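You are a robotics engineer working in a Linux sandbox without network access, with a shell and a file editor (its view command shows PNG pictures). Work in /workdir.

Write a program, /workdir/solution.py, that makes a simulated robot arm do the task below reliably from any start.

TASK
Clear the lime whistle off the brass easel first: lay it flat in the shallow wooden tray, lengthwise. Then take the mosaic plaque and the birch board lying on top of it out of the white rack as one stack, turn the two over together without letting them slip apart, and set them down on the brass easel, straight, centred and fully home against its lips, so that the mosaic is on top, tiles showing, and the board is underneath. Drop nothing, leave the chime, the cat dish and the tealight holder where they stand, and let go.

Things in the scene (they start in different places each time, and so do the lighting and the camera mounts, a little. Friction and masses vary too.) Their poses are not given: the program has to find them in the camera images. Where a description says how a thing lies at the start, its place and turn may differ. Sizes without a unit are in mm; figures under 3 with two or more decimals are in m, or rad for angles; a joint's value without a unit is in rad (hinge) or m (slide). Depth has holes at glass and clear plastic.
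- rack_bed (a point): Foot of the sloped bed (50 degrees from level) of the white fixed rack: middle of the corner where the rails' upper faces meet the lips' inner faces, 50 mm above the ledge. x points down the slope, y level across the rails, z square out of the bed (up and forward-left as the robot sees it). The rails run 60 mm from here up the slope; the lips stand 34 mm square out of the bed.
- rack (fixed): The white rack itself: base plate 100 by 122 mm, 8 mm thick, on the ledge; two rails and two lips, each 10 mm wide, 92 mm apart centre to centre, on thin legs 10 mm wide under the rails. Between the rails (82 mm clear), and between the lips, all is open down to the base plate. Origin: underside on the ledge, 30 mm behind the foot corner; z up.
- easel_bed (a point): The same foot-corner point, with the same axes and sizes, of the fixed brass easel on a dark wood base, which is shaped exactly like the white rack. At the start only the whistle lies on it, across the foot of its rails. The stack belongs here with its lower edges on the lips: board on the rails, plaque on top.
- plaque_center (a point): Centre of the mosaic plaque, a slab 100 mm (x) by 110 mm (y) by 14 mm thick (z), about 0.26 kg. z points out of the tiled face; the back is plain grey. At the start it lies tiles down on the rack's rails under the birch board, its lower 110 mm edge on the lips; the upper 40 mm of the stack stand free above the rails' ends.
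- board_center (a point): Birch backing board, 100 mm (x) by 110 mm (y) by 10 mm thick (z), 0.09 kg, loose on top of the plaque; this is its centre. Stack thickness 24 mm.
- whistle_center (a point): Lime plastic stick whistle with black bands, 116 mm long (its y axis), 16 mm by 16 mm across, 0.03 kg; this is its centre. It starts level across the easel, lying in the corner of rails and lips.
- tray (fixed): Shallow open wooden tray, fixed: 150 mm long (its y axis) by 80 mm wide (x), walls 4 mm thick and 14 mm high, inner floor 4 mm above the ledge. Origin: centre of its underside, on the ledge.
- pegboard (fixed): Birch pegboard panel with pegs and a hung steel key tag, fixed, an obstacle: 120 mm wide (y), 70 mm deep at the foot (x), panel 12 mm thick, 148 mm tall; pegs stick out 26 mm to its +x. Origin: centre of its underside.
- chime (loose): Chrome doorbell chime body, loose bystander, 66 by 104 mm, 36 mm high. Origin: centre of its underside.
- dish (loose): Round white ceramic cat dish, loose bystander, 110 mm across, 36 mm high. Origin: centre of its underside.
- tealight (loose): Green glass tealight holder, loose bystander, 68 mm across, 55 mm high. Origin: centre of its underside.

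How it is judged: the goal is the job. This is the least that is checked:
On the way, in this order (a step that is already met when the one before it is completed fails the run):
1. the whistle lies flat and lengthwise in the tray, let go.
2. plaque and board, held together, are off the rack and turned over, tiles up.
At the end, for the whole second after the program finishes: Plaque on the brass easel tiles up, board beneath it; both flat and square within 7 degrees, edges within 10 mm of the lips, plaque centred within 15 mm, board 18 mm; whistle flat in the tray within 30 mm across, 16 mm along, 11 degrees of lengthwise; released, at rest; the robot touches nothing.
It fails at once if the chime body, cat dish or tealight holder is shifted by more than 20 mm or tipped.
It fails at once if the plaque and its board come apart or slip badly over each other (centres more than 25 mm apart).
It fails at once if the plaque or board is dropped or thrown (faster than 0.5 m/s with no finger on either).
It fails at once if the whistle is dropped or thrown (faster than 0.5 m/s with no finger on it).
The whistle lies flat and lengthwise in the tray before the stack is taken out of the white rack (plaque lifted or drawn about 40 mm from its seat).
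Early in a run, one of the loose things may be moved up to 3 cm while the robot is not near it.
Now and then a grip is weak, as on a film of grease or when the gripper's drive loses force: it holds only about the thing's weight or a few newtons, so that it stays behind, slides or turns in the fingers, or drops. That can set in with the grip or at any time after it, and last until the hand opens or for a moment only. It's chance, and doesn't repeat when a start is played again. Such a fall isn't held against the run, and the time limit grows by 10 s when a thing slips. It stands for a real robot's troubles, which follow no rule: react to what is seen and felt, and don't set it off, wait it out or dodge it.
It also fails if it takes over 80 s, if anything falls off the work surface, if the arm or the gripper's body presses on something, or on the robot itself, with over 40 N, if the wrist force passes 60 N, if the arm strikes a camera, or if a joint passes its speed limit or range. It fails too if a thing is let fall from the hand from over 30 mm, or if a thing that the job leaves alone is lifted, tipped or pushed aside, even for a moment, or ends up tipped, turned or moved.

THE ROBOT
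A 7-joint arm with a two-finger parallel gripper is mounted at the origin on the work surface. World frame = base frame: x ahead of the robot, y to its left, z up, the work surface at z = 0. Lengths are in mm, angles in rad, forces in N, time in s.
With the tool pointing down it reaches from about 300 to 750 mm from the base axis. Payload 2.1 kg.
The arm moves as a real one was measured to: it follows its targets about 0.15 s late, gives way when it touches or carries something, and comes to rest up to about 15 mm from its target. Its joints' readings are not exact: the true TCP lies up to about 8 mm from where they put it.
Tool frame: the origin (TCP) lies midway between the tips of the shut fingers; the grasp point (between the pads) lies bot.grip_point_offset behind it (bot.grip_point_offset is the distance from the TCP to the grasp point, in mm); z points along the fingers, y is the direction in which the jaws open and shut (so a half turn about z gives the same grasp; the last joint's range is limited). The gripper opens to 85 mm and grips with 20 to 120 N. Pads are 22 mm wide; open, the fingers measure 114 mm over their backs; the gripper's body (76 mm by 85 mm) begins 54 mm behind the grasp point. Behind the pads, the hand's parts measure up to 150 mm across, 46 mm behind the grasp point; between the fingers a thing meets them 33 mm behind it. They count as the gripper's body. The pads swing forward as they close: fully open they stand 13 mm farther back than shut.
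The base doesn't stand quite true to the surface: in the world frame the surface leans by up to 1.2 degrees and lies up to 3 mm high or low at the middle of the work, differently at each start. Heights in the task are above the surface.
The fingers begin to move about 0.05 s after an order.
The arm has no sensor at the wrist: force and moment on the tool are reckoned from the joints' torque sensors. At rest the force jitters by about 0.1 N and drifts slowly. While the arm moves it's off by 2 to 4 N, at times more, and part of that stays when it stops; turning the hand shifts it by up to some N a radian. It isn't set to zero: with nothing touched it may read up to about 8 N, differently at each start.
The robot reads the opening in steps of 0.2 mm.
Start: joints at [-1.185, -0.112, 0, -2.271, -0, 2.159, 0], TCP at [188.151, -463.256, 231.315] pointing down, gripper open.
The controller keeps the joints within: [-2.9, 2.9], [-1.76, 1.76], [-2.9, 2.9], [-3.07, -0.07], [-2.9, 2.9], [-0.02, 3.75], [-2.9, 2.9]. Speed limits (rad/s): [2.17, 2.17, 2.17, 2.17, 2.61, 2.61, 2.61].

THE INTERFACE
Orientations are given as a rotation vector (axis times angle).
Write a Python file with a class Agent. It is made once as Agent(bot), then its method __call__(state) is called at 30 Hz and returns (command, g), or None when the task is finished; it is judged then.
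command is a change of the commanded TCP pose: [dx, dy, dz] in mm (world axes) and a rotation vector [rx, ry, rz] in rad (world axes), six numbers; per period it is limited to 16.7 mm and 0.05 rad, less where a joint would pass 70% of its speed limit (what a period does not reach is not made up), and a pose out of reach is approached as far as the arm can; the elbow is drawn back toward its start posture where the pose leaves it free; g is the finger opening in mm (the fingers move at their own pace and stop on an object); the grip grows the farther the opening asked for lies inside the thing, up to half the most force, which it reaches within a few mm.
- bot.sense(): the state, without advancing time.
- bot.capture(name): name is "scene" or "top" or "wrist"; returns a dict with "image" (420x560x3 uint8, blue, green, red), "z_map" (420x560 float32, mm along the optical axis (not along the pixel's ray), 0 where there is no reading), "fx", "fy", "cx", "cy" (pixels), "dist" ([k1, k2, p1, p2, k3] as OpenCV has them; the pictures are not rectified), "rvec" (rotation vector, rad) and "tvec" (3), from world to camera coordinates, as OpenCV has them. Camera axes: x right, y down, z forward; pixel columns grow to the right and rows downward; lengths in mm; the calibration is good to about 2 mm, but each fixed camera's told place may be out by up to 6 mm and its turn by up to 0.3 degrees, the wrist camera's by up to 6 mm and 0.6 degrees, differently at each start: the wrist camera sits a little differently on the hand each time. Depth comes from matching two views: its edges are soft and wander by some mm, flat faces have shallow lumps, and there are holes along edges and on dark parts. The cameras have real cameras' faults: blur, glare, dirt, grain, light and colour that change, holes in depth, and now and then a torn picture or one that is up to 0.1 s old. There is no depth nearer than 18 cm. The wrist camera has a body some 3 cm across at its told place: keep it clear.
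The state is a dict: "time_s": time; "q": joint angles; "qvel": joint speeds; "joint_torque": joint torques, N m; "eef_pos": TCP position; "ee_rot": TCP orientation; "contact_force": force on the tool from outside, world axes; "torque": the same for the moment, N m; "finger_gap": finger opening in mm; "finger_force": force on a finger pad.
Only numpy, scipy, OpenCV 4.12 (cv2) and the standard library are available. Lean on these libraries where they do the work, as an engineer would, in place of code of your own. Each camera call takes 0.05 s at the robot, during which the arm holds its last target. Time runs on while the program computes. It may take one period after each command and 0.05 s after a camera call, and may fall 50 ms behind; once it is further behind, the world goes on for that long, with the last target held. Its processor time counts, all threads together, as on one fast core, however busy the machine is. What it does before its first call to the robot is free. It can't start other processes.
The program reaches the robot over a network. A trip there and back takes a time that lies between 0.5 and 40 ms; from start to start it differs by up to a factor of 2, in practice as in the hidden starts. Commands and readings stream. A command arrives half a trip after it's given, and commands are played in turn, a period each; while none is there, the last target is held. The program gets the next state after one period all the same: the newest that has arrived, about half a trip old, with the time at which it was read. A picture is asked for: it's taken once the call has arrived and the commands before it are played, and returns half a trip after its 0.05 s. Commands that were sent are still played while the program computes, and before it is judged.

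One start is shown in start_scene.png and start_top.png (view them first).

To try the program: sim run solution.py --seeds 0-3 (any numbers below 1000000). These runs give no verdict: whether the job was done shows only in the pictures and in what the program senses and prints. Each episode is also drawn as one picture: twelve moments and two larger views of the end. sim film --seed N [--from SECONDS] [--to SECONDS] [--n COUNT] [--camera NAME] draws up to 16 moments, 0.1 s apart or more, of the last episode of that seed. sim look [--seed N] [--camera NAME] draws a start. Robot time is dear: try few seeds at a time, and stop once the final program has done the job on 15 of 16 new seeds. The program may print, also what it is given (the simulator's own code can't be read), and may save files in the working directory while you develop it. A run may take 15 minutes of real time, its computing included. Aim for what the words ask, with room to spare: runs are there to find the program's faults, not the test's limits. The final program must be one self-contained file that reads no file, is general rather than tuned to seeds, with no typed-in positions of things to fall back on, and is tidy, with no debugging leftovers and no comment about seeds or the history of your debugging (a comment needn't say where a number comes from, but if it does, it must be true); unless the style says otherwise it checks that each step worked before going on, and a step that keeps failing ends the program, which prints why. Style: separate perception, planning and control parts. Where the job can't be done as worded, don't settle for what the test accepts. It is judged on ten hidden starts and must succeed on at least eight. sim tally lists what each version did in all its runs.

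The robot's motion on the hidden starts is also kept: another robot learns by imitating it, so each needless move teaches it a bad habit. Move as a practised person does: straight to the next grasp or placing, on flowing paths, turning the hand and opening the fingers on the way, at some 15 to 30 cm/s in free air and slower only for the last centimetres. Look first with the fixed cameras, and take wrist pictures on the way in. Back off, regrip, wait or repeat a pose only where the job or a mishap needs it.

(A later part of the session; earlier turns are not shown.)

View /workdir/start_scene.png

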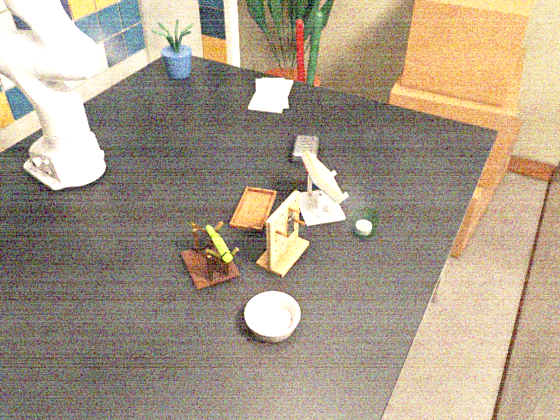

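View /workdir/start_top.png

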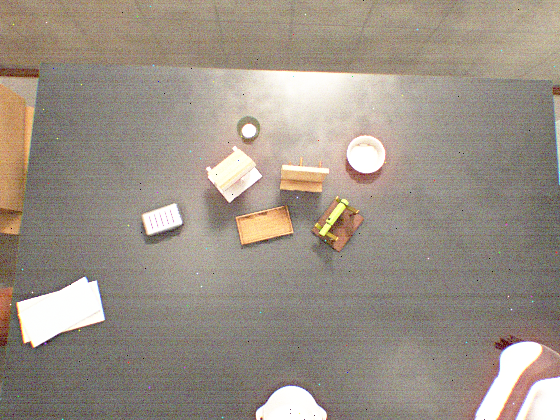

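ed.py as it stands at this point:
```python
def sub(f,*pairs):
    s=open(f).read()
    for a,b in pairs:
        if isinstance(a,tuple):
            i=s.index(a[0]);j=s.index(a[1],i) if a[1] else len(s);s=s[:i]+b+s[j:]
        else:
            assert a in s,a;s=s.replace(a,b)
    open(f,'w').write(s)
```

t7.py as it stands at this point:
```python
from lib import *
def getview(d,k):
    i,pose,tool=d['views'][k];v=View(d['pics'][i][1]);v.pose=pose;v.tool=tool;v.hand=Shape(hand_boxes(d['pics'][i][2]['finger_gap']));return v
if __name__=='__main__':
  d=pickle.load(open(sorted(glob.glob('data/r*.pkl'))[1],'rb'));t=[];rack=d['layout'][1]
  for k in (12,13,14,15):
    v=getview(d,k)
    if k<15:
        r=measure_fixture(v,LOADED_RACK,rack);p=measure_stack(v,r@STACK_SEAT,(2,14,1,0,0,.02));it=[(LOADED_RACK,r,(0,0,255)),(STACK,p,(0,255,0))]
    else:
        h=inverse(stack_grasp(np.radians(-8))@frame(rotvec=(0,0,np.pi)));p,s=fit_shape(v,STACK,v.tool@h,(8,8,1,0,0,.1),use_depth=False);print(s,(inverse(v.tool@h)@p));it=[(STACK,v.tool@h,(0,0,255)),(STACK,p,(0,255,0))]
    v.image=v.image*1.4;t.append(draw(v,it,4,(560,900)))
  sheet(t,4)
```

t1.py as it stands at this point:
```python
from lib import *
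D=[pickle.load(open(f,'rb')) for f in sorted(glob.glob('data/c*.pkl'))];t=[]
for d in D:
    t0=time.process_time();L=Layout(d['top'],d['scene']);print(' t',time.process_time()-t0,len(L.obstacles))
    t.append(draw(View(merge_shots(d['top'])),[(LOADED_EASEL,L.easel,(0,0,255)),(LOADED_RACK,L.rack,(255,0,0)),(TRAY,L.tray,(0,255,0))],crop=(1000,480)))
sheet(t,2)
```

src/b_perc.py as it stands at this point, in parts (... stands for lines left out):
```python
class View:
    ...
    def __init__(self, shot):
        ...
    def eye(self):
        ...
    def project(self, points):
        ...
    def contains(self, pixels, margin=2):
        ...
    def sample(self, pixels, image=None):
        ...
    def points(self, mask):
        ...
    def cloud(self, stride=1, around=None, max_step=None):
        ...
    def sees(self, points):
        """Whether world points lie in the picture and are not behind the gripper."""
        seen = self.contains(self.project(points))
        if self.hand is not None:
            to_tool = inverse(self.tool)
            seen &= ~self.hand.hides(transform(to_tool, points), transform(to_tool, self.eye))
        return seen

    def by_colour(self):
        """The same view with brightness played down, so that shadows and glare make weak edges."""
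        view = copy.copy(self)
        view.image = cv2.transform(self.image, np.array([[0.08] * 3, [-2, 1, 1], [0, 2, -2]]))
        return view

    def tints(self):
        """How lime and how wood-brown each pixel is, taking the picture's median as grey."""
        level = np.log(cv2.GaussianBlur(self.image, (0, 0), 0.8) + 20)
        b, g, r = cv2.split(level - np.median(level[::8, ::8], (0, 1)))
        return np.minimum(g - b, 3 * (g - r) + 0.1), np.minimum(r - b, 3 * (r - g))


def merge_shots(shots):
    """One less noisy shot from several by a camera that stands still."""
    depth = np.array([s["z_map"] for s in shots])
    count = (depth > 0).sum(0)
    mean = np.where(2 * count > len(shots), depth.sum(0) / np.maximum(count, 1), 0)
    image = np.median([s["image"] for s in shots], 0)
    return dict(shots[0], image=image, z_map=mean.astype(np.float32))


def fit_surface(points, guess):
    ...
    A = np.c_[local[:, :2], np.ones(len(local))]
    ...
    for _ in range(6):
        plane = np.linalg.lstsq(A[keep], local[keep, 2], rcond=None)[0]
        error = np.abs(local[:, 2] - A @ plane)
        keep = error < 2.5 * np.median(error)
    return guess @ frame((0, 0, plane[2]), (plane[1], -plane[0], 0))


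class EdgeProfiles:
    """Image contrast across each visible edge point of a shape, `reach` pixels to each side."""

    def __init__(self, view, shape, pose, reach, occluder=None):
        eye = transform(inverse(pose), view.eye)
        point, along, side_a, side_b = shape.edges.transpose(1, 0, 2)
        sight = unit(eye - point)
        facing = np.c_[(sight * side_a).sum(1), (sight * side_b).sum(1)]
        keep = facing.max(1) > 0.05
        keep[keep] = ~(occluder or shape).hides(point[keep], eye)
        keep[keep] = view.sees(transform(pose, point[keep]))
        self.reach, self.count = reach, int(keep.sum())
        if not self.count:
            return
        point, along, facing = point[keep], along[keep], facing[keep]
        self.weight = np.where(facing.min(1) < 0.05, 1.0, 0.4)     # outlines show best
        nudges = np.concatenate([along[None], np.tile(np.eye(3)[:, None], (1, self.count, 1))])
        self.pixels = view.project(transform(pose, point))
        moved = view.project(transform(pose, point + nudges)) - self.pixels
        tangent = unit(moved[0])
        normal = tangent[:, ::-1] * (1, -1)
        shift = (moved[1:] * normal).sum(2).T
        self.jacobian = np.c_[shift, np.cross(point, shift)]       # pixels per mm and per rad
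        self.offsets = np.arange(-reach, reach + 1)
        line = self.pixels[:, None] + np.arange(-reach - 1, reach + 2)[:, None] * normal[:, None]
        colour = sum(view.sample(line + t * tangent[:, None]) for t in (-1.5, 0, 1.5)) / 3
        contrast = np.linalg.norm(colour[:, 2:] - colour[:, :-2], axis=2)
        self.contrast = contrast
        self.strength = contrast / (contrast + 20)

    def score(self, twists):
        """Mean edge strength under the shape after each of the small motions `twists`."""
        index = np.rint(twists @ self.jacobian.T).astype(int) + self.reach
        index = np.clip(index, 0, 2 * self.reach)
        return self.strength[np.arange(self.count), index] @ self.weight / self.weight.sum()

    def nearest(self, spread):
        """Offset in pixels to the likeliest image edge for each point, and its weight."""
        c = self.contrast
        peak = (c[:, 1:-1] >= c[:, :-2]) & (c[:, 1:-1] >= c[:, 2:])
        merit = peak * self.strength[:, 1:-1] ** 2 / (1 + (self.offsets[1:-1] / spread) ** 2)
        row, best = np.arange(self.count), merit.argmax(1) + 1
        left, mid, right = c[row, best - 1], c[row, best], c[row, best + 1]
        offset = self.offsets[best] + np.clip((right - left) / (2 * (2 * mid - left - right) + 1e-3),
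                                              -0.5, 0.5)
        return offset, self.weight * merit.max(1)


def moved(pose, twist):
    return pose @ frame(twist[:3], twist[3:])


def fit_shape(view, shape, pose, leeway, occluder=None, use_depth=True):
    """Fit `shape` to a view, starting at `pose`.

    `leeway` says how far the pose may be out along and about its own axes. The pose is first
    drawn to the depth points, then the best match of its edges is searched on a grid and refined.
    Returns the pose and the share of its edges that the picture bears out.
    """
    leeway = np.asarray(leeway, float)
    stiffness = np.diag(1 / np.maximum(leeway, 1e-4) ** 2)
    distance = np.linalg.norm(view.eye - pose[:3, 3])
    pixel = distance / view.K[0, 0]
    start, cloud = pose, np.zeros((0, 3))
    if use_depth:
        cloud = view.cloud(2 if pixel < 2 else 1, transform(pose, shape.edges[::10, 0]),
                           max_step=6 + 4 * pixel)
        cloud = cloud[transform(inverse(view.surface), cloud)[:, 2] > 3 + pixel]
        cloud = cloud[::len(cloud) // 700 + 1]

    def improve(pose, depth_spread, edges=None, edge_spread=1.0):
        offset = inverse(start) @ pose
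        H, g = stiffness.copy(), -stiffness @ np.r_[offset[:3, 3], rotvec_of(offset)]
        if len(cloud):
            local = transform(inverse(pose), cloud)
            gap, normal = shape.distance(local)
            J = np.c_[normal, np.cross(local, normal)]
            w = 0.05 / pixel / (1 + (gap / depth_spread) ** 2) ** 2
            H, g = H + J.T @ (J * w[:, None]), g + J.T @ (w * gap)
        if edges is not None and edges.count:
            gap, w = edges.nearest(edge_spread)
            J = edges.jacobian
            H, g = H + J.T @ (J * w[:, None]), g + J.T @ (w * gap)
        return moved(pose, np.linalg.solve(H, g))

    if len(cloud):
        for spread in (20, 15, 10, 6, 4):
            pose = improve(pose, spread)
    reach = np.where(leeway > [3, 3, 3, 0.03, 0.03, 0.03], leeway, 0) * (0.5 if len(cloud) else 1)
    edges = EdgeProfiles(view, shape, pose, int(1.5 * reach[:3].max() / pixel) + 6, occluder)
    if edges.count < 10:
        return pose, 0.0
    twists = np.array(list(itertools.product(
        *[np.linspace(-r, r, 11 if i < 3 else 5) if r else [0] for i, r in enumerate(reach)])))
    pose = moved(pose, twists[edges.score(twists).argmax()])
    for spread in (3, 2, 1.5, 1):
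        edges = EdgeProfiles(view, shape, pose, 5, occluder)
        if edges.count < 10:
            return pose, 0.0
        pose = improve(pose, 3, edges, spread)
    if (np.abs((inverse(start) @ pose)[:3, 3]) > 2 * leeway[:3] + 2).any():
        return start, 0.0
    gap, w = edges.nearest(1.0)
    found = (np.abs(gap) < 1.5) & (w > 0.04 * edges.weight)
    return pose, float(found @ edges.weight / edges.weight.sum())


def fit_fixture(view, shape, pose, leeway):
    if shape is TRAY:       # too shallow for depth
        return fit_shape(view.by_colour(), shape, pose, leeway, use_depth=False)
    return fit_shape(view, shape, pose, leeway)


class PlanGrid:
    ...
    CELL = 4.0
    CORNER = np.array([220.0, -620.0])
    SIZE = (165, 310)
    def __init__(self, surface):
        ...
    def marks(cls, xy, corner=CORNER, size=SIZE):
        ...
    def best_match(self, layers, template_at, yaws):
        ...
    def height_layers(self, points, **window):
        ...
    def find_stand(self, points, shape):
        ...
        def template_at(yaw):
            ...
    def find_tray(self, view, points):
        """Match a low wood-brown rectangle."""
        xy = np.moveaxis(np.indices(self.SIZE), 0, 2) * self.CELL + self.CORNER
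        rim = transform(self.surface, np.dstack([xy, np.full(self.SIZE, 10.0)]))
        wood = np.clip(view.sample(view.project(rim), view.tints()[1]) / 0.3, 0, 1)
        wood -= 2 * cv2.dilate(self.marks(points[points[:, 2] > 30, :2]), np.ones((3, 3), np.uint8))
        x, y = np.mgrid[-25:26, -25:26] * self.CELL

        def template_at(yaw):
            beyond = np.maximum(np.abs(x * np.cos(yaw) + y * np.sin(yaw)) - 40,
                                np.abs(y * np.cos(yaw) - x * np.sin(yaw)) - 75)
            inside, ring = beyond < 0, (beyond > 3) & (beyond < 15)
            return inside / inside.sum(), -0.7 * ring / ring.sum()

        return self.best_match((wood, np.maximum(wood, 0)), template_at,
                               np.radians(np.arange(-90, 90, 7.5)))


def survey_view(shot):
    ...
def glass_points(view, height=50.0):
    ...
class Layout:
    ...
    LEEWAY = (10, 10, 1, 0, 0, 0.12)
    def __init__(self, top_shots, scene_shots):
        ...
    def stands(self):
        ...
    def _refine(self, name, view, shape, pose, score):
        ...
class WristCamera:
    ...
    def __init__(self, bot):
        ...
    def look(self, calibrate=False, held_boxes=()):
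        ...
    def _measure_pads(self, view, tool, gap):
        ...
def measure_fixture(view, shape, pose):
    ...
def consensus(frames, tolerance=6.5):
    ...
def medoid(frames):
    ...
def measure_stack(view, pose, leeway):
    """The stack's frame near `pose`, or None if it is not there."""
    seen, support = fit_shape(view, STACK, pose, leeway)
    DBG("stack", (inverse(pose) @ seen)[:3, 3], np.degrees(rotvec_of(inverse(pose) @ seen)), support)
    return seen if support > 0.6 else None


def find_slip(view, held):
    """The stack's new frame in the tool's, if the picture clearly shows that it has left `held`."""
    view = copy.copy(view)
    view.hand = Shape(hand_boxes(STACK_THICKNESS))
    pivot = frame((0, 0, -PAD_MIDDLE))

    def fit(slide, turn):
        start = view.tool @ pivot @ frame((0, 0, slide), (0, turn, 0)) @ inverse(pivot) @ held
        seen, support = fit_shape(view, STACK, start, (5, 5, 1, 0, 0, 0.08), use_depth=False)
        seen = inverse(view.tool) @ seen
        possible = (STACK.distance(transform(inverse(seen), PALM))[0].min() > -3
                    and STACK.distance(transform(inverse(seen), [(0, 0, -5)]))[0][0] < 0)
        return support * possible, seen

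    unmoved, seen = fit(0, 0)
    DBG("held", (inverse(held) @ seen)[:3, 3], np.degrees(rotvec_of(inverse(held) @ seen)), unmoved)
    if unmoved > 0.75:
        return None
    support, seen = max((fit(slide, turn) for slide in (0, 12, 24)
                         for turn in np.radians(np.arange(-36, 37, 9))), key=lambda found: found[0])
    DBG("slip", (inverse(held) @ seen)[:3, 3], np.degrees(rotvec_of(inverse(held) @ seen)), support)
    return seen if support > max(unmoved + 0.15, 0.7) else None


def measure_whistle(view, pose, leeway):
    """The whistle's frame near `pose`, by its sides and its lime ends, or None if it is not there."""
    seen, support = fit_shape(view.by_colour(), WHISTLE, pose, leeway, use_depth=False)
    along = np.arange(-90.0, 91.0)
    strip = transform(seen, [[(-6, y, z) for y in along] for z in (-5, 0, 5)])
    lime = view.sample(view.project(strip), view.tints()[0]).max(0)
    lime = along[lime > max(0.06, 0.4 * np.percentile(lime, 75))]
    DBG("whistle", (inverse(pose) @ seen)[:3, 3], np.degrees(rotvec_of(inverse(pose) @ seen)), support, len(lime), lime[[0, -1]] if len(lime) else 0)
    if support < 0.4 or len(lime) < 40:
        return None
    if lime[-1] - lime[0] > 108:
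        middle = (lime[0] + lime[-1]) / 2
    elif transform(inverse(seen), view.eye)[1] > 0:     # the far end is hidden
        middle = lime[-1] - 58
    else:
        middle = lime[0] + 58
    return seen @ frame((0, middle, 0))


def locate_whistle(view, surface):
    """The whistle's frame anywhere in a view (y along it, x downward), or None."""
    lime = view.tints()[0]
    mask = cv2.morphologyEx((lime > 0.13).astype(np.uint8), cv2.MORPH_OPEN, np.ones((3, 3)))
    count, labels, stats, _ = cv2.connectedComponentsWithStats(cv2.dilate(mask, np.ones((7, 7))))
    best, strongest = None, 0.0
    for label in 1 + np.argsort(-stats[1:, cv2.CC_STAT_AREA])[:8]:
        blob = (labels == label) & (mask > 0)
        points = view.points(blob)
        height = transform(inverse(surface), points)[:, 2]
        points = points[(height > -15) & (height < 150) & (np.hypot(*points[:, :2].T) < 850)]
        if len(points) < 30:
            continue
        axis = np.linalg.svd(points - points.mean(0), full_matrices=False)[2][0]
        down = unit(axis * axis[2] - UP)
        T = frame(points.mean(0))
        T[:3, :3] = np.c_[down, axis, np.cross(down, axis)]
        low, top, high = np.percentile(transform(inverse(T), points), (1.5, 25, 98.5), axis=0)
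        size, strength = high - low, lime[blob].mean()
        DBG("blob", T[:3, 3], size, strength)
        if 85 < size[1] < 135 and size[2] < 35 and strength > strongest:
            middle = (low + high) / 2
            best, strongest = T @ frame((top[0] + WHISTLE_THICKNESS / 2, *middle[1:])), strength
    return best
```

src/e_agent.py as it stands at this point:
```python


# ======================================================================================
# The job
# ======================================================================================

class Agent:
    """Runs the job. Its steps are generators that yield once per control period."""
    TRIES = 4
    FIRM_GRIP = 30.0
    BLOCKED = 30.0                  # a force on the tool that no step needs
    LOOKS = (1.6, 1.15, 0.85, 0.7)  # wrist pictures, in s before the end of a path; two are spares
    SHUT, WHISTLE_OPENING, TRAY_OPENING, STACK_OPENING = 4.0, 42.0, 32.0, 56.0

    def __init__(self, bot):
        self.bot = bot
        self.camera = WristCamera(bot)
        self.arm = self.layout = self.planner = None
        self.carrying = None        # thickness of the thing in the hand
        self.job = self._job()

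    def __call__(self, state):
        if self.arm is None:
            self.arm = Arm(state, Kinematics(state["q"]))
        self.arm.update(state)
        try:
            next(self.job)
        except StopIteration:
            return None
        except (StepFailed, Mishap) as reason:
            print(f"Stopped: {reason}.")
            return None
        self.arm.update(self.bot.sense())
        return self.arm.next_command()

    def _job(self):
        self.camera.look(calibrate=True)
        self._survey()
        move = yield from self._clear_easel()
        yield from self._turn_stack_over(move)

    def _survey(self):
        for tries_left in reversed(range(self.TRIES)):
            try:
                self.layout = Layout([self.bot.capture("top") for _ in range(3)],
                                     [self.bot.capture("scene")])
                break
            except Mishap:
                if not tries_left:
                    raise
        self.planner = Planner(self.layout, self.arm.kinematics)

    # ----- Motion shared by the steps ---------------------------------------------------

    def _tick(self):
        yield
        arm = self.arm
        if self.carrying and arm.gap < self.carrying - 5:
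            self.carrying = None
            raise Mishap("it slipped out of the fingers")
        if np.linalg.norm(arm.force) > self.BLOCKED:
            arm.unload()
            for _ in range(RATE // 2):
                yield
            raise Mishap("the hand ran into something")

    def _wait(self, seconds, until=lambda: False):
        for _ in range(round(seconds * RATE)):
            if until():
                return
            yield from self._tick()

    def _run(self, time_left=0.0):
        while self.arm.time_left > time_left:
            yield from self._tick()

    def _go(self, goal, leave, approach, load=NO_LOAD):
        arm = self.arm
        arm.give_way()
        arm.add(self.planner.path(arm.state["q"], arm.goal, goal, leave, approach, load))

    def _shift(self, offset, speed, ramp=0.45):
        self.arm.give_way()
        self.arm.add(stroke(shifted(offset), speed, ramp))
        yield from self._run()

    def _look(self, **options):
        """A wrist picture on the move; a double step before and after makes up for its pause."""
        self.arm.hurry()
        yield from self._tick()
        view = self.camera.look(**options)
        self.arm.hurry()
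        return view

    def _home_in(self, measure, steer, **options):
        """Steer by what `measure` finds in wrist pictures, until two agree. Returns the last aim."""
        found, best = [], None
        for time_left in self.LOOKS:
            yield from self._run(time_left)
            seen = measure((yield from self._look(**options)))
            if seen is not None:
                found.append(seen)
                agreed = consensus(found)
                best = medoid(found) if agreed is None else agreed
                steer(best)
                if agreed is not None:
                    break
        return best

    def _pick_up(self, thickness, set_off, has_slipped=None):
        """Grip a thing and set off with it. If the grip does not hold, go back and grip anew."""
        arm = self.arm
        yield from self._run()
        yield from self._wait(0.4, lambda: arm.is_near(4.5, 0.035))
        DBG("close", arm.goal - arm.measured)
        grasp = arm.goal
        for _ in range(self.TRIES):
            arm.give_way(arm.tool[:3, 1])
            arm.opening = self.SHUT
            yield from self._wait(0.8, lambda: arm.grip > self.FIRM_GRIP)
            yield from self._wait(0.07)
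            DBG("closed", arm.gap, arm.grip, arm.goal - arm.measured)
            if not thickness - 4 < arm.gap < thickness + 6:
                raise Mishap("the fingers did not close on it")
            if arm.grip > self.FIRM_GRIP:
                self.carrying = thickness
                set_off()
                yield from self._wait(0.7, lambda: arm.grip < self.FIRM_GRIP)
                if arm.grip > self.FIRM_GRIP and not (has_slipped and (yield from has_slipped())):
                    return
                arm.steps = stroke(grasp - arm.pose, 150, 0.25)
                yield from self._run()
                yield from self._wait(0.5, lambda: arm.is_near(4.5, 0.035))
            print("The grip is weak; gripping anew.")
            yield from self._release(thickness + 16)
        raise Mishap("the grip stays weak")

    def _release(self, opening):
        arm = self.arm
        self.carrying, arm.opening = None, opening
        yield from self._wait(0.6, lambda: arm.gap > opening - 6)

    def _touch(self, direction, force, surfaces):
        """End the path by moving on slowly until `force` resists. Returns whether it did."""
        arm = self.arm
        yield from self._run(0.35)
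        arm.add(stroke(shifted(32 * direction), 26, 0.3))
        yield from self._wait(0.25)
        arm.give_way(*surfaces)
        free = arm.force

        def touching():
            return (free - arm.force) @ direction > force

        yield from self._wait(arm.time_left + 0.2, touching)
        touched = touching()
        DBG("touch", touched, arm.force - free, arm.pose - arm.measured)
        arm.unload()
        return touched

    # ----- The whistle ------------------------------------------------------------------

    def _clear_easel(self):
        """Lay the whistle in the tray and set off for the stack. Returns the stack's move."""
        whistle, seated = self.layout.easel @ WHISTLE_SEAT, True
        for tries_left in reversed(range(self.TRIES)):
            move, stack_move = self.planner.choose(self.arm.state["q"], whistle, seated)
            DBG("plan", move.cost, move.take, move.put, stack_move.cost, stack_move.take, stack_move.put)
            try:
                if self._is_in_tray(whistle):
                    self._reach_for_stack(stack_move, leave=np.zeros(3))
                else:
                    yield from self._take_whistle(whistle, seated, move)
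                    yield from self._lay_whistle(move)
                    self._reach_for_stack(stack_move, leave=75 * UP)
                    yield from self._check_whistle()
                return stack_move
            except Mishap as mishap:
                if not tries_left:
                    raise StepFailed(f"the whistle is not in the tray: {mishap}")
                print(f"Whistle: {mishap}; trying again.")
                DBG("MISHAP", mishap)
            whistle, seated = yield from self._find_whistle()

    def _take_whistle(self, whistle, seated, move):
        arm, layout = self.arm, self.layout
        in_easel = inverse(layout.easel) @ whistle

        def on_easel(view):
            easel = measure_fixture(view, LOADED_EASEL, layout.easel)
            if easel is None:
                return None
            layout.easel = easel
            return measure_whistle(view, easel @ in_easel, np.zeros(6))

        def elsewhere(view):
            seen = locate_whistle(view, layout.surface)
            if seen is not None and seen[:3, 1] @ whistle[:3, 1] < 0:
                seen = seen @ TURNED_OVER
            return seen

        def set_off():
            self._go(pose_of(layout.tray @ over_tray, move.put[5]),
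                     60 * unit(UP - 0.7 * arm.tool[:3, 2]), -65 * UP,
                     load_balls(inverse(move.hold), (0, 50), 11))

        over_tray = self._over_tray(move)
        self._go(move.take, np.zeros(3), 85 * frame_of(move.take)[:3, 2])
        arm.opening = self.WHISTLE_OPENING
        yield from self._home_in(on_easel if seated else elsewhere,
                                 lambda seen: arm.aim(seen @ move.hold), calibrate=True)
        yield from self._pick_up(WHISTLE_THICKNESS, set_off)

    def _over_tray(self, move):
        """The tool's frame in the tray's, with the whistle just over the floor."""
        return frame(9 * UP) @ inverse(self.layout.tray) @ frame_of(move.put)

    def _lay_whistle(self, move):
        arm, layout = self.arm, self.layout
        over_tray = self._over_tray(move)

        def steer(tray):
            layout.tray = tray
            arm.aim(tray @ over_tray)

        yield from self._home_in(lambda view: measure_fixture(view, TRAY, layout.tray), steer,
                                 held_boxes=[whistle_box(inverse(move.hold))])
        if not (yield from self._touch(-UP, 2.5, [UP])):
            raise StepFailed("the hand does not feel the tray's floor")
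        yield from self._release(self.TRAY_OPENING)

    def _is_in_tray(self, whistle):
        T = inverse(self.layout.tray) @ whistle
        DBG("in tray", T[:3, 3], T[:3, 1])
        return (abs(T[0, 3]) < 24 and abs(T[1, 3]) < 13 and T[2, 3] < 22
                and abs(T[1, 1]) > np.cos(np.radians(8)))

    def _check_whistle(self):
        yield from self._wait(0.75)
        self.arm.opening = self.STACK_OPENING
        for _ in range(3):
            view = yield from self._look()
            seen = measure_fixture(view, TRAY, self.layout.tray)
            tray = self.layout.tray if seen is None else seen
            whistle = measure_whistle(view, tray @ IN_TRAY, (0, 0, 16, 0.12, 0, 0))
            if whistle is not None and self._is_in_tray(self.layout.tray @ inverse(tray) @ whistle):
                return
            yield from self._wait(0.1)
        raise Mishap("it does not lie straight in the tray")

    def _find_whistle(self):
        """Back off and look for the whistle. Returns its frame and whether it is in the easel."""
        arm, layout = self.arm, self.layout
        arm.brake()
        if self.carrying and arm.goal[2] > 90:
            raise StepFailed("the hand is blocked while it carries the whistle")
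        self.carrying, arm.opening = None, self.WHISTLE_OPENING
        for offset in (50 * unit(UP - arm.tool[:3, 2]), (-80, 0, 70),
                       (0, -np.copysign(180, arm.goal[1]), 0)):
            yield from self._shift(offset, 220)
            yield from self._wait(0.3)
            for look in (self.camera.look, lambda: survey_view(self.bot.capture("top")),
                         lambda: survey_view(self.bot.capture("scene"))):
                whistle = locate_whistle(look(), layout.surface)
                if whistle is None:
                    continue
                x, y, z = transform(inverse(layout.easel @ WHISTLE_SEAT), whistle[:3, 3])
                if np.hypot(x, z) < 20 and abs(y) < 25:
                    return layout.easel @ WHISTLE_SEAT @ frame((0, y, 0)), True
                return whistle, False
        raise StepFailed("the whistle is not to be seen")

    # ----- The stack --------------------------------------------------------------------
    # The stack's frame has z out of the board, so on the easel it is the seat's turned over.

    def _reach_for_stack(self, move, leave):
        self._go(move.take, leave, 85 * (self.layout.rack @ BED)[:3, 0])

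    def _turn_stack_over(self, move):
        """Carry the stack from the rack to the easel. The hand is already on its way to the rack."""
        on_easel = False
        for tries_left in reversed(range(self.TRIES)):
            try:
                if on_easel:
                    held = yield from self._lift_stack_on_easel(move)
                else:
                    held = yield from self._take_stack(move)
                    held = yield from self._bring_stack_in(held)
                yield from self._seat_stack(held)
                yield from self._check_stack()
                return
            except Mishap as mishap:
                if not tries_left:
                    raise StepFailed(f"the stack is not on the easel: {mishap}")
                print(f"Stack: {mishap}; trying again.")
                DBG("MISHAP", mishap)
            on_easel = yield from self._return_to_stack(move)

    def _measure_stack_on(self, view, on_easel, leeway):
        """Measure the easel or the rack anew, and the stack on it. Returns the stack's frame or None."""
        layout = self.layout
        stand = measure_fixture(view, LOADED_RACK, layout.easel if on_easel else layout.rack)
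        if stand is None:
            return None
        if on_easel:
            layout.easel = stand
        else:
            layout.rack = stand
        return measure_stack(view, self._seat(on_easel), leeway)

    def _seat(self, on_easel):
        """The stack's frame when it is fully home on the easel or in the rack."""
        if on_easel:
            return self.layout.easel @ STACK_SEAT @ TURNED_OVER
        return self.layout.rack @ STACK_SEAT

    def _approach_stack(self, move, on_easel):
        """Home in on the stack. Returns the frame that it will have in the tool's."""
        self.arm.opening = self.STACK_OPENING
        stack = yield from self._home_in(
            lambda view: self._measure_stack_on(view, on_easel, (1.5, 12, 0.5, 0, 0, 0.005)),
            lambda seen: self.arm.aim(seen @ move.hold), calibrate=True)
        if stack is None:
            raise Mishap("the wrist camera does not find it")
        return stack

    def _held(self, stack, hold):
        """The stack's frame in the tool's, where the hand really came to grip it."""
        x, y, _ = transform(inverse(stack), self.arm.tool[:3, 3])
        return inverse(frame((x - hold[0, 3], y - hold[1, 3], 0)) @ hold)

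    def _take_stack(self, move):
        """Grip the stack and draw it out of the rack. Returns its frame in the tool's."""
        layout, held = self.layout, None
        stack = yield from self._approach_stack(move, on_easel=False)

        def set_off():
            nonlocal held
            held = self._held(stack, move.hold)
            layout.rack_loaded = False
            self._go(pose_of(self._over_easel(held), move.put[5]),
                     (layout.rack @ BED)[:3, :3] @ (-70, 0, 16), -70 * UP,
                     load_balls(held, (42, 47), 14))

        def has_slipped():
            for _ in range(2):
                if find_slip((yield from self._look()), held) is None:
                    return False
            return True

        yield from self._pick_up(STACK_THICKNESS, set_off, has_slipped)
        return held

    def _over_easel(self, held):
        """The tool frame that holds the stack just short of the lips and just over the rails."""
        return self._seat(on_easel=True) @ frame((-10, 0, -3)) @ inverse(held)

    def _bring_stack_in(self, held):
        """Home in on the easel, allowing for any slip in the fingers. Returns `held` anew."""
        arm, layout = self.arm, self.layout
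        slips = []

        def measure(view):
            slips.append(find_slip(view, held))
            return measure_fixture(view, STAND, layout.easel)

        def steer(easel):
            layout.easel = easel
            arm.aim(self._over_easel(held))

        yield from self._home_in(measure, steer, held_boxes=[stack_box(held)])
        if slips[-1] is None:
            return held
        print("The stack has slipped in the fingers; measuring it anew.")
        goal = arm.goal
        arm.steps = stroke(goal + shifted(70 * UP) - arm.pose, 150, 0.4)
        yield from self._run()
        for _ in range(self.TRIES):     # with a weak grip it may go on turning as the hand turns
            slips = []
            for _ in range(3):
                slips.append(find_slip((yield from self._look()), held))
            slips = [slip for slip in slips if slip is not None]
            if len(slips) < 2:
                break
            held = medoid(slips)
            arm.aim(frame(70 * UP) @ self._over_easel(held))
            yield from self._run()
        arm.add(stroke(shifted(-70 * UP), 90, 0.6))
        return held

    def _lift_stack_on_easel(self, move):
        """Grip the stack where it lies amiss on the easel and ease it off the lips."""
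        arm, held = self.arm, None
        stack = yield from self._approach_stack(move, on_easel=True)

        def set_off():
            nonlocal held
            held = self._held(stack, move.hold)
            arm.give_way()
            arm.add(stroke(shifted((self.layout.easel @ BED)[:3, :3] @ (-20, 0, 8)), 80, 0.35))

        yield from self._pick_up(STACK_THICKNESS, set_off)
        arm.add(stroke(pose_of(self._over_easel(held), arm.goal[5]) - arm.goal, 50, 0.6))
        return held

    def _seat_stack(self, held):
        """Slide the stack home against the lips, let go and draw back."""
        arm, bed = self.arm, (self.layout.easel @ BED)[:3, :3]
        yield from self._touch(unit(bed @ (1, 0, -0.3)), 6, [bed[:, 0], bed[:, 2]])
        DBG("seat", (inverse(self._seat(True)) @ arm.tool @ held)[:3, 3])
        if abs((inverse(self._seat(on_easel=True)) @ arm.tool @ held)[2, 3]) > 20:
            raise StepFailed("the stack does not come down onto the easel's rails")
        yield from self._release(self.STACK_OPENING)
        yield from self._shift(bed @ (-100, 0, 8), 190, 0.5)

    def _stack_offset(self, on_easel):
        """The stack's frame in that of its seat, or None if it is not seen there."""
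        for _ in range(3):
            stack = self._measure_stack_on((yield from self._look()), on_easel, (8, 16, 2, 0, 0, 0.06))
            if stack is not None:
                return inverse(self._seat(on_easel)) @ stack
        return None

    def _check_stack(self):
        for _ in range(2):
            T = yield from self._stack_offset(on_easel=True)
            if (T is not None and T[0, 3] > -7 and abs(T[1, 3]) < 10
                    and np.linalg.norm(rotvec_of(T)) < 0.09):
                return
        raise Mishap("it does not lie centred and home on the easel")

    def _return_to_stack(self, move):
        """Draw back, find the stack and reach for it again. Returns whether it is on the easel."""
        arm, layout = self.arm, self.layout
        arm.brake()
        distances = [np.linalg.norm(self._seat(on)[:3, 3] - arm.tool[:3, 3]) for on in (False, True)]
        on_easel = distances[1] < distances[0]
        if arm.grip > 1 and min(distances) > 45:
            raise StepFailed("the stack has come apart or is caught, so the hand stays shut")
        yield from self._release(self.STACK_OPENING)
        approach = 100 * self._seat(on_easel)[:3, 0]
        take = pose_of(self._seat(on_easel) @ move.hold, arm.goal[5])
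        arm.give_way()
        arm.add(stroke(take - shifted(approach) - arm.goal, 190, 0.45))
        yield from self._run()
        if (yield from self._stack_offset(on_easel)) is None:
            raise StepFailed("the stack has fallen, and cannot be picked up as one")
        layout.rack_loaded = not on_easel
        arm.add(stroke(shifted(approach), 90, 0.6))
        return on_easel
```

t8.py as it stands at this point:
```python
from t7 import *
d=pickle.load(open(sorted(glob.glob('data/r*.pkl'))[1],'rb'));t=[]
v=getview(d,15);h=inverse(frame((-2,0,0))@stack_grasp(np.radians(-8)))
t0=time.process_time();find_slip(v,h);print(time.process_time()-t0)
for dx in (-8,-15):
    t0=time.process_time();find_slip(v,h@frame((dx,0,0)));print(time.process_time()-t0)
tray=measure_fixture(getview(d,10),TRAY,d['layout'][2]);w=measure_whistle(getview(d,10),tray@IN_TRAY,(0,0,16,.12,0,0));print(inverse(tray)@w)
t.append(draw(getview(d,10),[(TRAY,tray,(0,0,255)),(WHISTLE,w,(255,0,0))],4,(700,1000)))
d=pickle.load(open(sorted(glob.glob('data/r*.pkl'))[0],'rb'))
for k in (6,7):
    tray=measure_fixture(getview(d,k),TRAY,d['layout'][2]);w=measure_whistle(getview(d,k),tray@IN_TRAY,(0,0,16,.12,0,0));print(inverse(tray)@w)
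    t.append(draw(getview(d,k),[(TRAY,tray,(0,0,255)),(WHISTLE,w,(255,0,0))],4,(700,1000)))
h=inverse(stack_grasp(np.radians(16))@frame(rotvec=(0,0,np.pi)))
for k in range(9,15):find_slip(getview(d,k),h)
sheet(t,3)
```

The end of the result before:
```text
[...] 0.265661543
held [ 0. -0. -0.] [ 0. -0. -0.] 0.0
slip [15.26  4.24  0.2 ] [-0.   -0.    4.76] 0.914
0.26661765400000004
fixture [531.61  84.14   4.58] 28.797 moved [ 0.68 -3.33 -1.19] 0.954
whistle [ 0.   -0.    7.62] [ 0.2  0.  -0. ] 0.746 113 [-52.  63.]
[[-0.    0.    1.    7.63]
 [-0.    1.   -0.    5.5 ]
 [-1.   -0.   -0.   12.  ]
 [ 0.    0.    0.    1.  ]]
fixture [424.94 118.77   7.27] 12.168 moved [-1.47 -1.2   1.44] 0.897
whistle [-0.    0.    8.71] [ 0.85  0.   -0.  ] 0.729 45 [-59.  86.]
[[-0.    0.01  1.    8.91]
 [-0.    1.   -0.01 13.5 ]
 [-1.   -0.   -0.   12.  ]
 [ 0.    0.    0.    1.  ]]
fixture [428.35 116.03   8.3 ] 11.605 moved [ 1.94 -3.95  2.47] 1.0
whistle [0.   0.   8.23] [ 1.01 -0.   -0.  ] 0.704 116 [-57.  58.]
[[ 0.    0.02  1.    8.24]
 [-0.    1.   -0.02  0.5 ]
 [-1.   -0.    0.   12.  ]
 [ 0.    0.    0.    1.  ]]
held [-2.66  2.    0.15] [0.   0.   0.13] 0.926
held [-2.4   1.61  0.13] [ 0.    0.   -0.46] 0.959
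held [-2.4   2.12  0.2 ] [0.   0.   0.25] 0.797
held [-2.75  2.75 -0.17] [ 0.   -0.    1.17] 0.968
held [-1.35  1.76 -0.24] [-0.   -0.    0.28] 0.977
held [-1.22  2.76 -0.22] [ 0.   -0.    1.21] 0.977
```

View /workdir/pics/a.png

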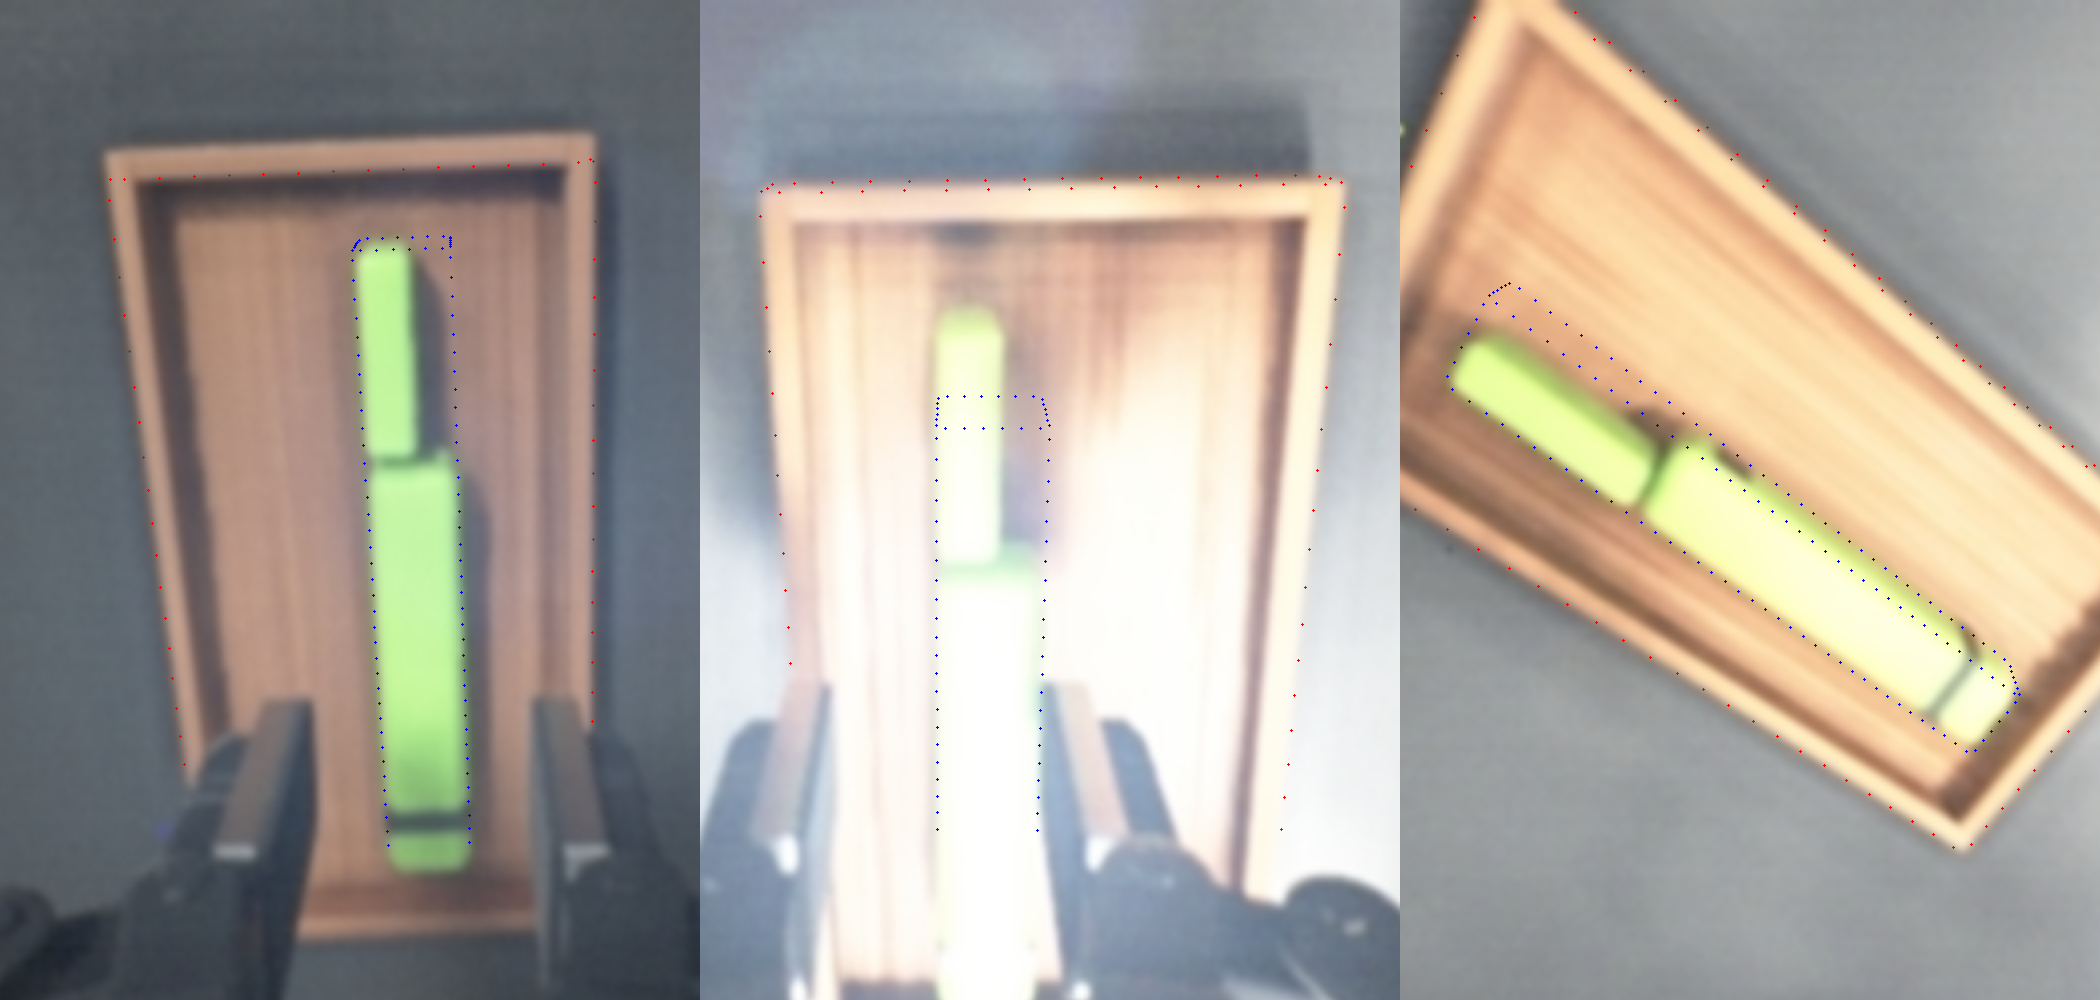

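```bash
cd /workdir; python3 - <<'E'
from ed import sub
sub('src/b_perc.py',
(('    def by_colour','def merge_shots'),'''    def tint(self, name):
        """How "lime" or how "wood" each pixel is in hue, taking the picture's median as grey."""
        level = cv2.log(cv2.GaussianBlur(self.image, (0, 0), 0.8) + 20)
        b, g, r = cv2.split(level - np.median(level[::8, ::8], (0, 1)))
        return np.minimum(g - b, 3 * (g - r) + 0.1) if name == "lime" else np.minimum(r - b, 3 * (r - g))

    def silhouettes(self, name):
        """The same view as one channel that is bright on things of that tint, even in shadow."""
        view = copy.copy(self)
        view.image = 250 * np.clip(self.tint(name), -0.05, 0.45)
        return view


'''),
(('class EdgeProfiles','    def score'),'''class EdgeProfiles:
    """Image contrast across each visible edge point of a shape, `reach` pixels to each side.

    In a one-channel view only the outline counts, and only where it is brighter inside.
    """

    def __init__(self, view, shape, pose, reach):
        eye = transform(inverse(pose), view.eye)
        point, along, side_a, side_b = shape.edges.transpose(1, 0, 2)
        sight = unit(eye - point)
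        facing = np.c_[(sight * side_a).sum(1), (sight * side_b).sum(1)]
        outline = facing.min(1) < 0.05
        keep = (facing.max(1) > 0.05) & (outline | (view.image.ndim == 3))
        keep[keep] = ~shape.hides(point[keep], eye)
        keep[keep] = view.sees(transform(pose, point[keep]))
        self.reach, self.count = reach, int(keep.sum())
        if not self.count:
            return
        foreshortening = np.linalg.norm(np.cross(sight, along), axis=1)
        self.weight = (np.where(outline, 1.0, 0.5) * foreshortening)[keep]
        point, along = point[keep], along[keep]
        nudges = np.concatenate([along[None], np.tile(np.eye(3)[:, None], (1, self.count, 1))])
        self.pixels = view.project(transform(pose, point))
        nudged = view.project(transform(pose, point + nudges)) - self.pixels
        self.tangent = unit(nudged[0])
        normal = self.tangent[:, ::-1] * (1, -1)
        outward = ((self.pixels - view.project(pose[:3, 3])) * normal).sum(1, keepdims=True) > 0
        self.normal = np.where(outward, normal, -normal)
        shift = (nudged[1:] * self.normal).sum(2).T
        self.jacobian = np.c_[shift, np.cross(point, shift)]       # pixels per mm and per rad
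        self.offsets = np.arange(-reach, reach + 1)
        self.read(view)

    def read(self, view):
        across = np.arange(-self.reach - 1, self.reach + 2)[:, None]
        line = self.pixels[:, None] + across * self.normal[:, None]
        colour = sum(view.sample(line + t * self.tangent[:, None]) for t in (-1.5, 0, 1.5)) / 3
        drop = colour[:, :-2] - colour[:, 2:]
        self.contrast = np.linalg.norm(drop, axis=2) if drop.ndim == 3 else np.maximum(drop, 0)
        self.strength = self.contrast / (self.contrast + 20)

'''),
("leeway, occluder=None, use_depth","leeway, use_depth"),("+ 6, occluder)","+ 6)"),("pose, 5, occluder)","pose, 5)"),
("fit_shape(view.by_colour(), shape,",'fit_shape(view.silhouettes("wood"), shape,'),
("view.tints()[1]",'view.tint("wood")'),
("lime = view.tints()[0]\n",'lime = view.tint("lime")\n'),
(('def find_slip','def locate_whistle'),'''class HeldStack:
    """The stack in the fingers: its frame in the tool's, and its edges as they looked then."""

    def __init__(self, view, in_tool):
        self.remember(view, in_tool)

    def remember(self, view, in_tool):
        self.in_tool = in_tool
        edges = self.edges = EdgeProfiles(self._bare(view), STACK, view.tool @ in_tool, 5)
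        if edges.count:
            offset, weight = edges.nearest(3.0)
            edges.pixels = edges.pixels + offset[:, None] * edges.normal
            telling = np.abs(edges.jacobian[:, [0, 1, 5]]) @ (5, 5, 0.1)    # pixels moved by a slip
            self.weight = np.minimum(weight, 0.25) * np.minimum(telling, 4)

    @staticmethod
    def _bare(view):
        view = copy.copy(view)
        view.hand = Shape(hand_boxes(STACK_THICKNESS))
        return view

    def has_moved(self, view):
        if not self.edges.count:
            return False
        self.edges.read(view)
        offset, weight = self.edges.nearest(0.7)
        kept = ((np.abs(offset) < 1.0) & (weight > 0)) @ self.weight / (self.weight.sum() + 1e-9)
        DBG("kept", kept)
        return kept < 0.45

    def locate(self, view):
        """Its frame in the tool's after sliding and turning between the pads, or None if unclear."""
        view, pivot = self._bare(view), frame((0, 0, -PAD_MIDDLE))

        def fit(slide, turn):
            start = pivot @ frame((0, 0, slide), (0, turn, 0)) @ inverse(pivot) @ self.in_tool
            seen, support = fit_shape(view, STACK, view.tool @ start, (5, 5, 0.5, 0, 0, 0.08),
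                                      use_depth=False)
            seen = inverse(view.tool) @ seen
            gaps = STACK.distance(transform(inverse(seen), np.vstack([(0, 0, -5), PALM])))[0]
            return support * (gaps[0] < 0 and gaps[1:].min() > -3), seen

        support, seen = max((fit(slide, turn) for slide in (0, 10, 20)
                             for turn in np.radians(np.arange(-36, 37, 9))), key=lambda f: f[0])
        DBG("slip", (inverse(self.in_tool) @ seen)[:3, 3], np.degrees(rotvec_of(inverse(self.in_tool) @ seen)), support)
        return seen if support > 0.7 else None


def measure_whistle(view, pose, leeway):
    """The whistle's frame near `pose`, by its lime sides and ends, or None if that is unclear."""
    view = view.silhouettes("lime")
    seen, _ = fit_shape(view, WHISTLE, pose, leeway, use_depth=False)
    along = np.arange(-90.0, 91.0)
    strip = transform(seen, [[(-6, y, z) for y in along] for z in (-5, 0, 5)])
    lime = view.sample(view.project(strip)).max(0)
    lime = along[lime > max(15, 0.4 * np.percentile(lime, 80))]
    lime = max(np.split(lime, 1 + np.nonzero(np.diff(lime) > 10)[0]), key=len)     # across its bands
    DBG("whistle", (inverse(pose) @ seen)[:3, 3], np.degrees(rotvec_of(inverse(pose) @ seen)), len(lime), lime[[0, -1]] if len(lime) else 0)
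    if len(lime) < 30:
        return None
    if abs(lime[-1] - lime[0] - 116) < 10:
        return seen @ frame((0, (lime[0] + lime[-1]) / 2, 0))
    middle = min(lime[0] + 58, lime[-1] - 58, key=abs)      # one end is hidden or in glare
    return seen @ frame((0, middle, 0)) if abs(middle) < 10 else None


'''))
sub('src/e_agent.py',
("def _pick_up(self, thickness, set_off, has_slipped=None):","def _pick_up(self, thickness, set_off, held=None):"),
("not (has_slipped and (yield from has_slipped()))","not (self.stack and (yield from self._stack_moved()))"),
("def _pick_up(self, thickness, set_off, held=None):","def _pick_up(self, thickness, set_off):"),
("        self.job = self._job()","        self.stack = None           # a HeldStack, once the stack is gripped\n        self.job = self._job()"),
('''                    held = yield from self._lift_stack_on_easel(move)
                else:
                    held = yield from self._take_stack(move)
                    held = yield from self._bring_stack_in(held)
                yield from self._seat_stack(held)''','''                    yield from self._lift_stack_on_easel(move)
                else:
                    yield from self._take_stack(move)
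                    yield from self._bring_stack_in()
                yield from self._seat_stack()'''),
('''Home in on the stack. Returns the frame that it will have in the tool's."""''','''Home in on the stack. Returns its frame."""'''),
(("    def _held(self","        yield from self._release(self.STACK_OPENING)\n        yield from self._shift(bed"),'''    def _note_hold(self, stack, hold):
        """Record where the hand really came to grip the stack, and how it looks there."""
        x, y, _ = transform(inverse(stack), self.arm.tool[:3, 3]) - hold[:3, 3]
        self.stack = HeldStack(self.camera.look(), inverse(frame((x, y, 0)) @ hold))

    def _stack_moved(self):
        """Whether two pictures running show that the stack has moved in the fingers."""
        for _ in range(2):
            if not self.stack.has_moved((yield from self._look())):
                return False
        return True

    def _take_stack(self, move):
        """Grip the stack and draw it out of the rack."""
        layout = self.layout
        stack = yield from self._approach_stack(move, on_easel=False)

        def set_off():
            self._note_hold(stack, move.hold)
            layout.rack_loaded = False
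            self._go(pose_of(self._over_easel(), move.put[5]),
                     (layout.rack @ BED)[:3, :3] @ (-70, 0, 16), -70 * UP,
                     load_balls(self.stack.in_tool, (42, 47), 14))

        yield from self._pick_up(STACK_THICKNESS, set_off)

    def _over_easel(self):
        """The tool frame that holds the stack just short of the lips and just over the rails."""
        return self._seat(on_easel=True) @ frame((-10, 0, -3)) @ inverse(self.stack.in_tool)

    def _bring_stack_in(self):
        """Home in on the easel. If the stack has slipped in the fingers, pause to allow for it."""
        arm, layout, stack = self.arm, self.layout, self.stack
        moved = []

        def measure(view):
            moved.append(stack.has_moved(view))
            return measure_fixture(view, STAND, layout.easel)

        def steer(easel):
            layout.easel = easel
            arm.aim(self._over_easel())

        yield from self._home_in(measure, steer, held_boxes=[stack_box(stack.in_tool)])
        if not (moved[-1] and (yield from self._stack_moved())):
            return
        print("The stack has slipped in the fingers; measuring it anew.")
        hover = 60 * UP
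        arm.steps = stroke(arm.goal + shifted(hover) - arm.pose, 150, 0.4)
        for _ in range(self.TRIES):     # in a weak grip it may go on turning as the hand turns
            yield from self._run()
            yield from self._wait(0.3)
            view = self.camera.look()
            if not stack.has_moved(view):
                break
            in_tool = stack.locate(view)
            if in_tool is not None:
                stack.remember(view, in_tool)
                arm.aim(frame(hover) @ self._over_easel())
        arm.add(stroke(shifted(-hover), 90, 0.6))

    def _lift_stack_on_easel(self, move):
        """Grip the stack where it lies amiss on the easel, and bring it over the middle."""
        arm = self.arm
        stack = yield from self._approach_stack(move, on_easel=True)

        def set_off():
            self._note_hold(stack, move.hold)
            arm.give_way()
            arm.add(stroke(shifted((self.layout.easel @ BED)[:3, :3] @ (-20, 0, 8)), 80, 0.35))

        yield from self._pick_up(STACK_THICKNESS, set_off)
        arm.add(stroke(pose_of(self._over_easel(), arm.goal[5]) - arm.goal, 50, 0.6))

    def _seat_stack(self):
        """Slide the stack home against the lips, let go and draw back."""
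        arm, bed = self.arm, (self.layout.easel @ BED)[:3, :3]
        yield from self._touch(unit(bed @ (1, 0, -0.3)), 6, [bed[:, 0], bed[:, 2]])
        DBG("seat", (inverse(self._seat(True)) @ arm.tool @ self.stack.in_tool)[:3, 3])
        if abs((inverse(self._seat(on_easel=True)) @ arm.tool @ self.stack.in_tool)[2, 3]) > 20:
            raise StepFailed("the stack does not come down onto the easel's rails")
'''))
E
cat > t8.py <<'E'
from t7 import *
d=pickle.load(open(sorted(glob.glob('data/r*.pkl'))[1],'rb'));t=[]
v=getview(d,15);h=inverse(frame((-2,0,0))@stack_grasp(np.radians(-8)))
H=HeldStack(v,h);H.locate(v);H.has_moved(v);H.has_moved(getview(d,19))
for k in (7,8,9,10):tray=measure_fixture(getview(d,k),TRAY,d['layout'][2])
w=measure_whistle(getview(d,10),tray@IN_TRAY,(0,0,16,.12,0,0));print((inverse(tray)@w)[:3,3])
t.append(draw(getview(d,10),[(TRAY,tray,(0,0,255)),(WHISTLE,w,(255,0,0))],4,(700,1000)))
d=pickle.load(open(sorted(glob.glob('data/r*.pkl'))[0],'rb'))
for k in (4,5):measure_fixture(getview(d,k),TRAY,d['layout'][2])
for k in (6,7):
    tray=measure_fixture(getview(d,k),TRAY,d['layout'][2]);w=measure_whistle(getview(d,k),tray@IN_TRAY,(0,0,16,.12,0,0));print((inverse(tray)@w)[:3,3])
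    t.append(draw(getview(d,k),[(TRAY,tray,(0,0,255)),(WHISTLE,w,(255,0,0))],4,(700,1000)))
h=inverse(stack_grasp(np.radians(16))@frame(rotvec=(0,0,np.pi)))
H=HeldStack(getview(d,9),h)
for k in range(9,15):H.has_moved(getview(d,k));H.locate(getview(d,k))
sheet(t,3)
E
OMP_NUM_THREADS=1 python3 t8.py; python3 t1.py | grep tray
```

```text
slip [3.79 1.15 0.29] [-0.   -0.    1.14] 0.81
kept 1.0
kept 0.398
fixture [537.58  88.46   7.44] 28.435 moved [6.65 0.99 1.67] 0.978
fixture [532.41  87.42   5.09] 28.692 moved [ 1.49 -0.05 -0.69] 0.743
fixture [530.35  88.75   8.04] 28.542 moved [-0.58  1.28  2.27] 1.0
fixture [529.1   88.72   6.13] 28.765 moved [-1.83  1.24  0.35] 1.0
whistle [-0.    0.    8.16] [ 0.23  0.   -0.  ] 112 [-56.  58.]
[ 8.16  1.   12.  ]
fixture [423.32 117.09   5.07] 11.309 moved [-3.08 -2.88 -0.76] 0.681
fixture [427.65 118.82   4.46] 12.092 moved [ 1.25 -1.15 -1.37] 0.823
fixture [424.88 118.5    7.68] 12.427 moved [-1.52 -1.47  1.85] 0.9
whistle [-0.   -0.    8.86] [ 1.54  0.   -0.  ] 40 [-59. -20.]
[ 8.84 -1.   12.  ]
fixture [428.95 114.48   4.81] 12.455 moved [ 2.55 -5.49 -1.02] 0.639
whistle [-0.   -0.    9.04] [ 2.46 -0.    0.  ] 60 [-56.   3.]
[ 9.13  2.   12.  ]
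kept 1.0
slip [-8.47 -5.66  0.15] [ 0.    0.   -9.93] 0.942
kept 0.971
slip [-5.34 -2.41  0.1 ] [ 0.   0.  -5.5] 0.967
kept 0.932
slip [-4.84 -1.9   0.19] [ 0.    0.   -4.75] 0.781
kept 0.687
slip [-2.87  2.71 -0.17] [ 0.   -0.    1.13] 0.967
kept 0.606
slip [ 0.14  3.58 -0.21] [-0.   -0.    2.33] 0.989
kept 0.584
slip [-1.41  2.78 -0.22] [ 0.   -0.    1.25] 0.978
tray 0.922 1.0 [422.56 121.45   2.01] 9.738
Traceback (most recent call last):
  File "/workdir/t1.py", line 4, in <module>
    t0=time.process_time();L=Layout(d['top'],d['scene']);print(' t',time.process_time()-t0,len(L.obstacles))
                                                                                               ^^^^^^^^^^^
AttributeError: 'Layout' object has no attribute 'obstacles'
```

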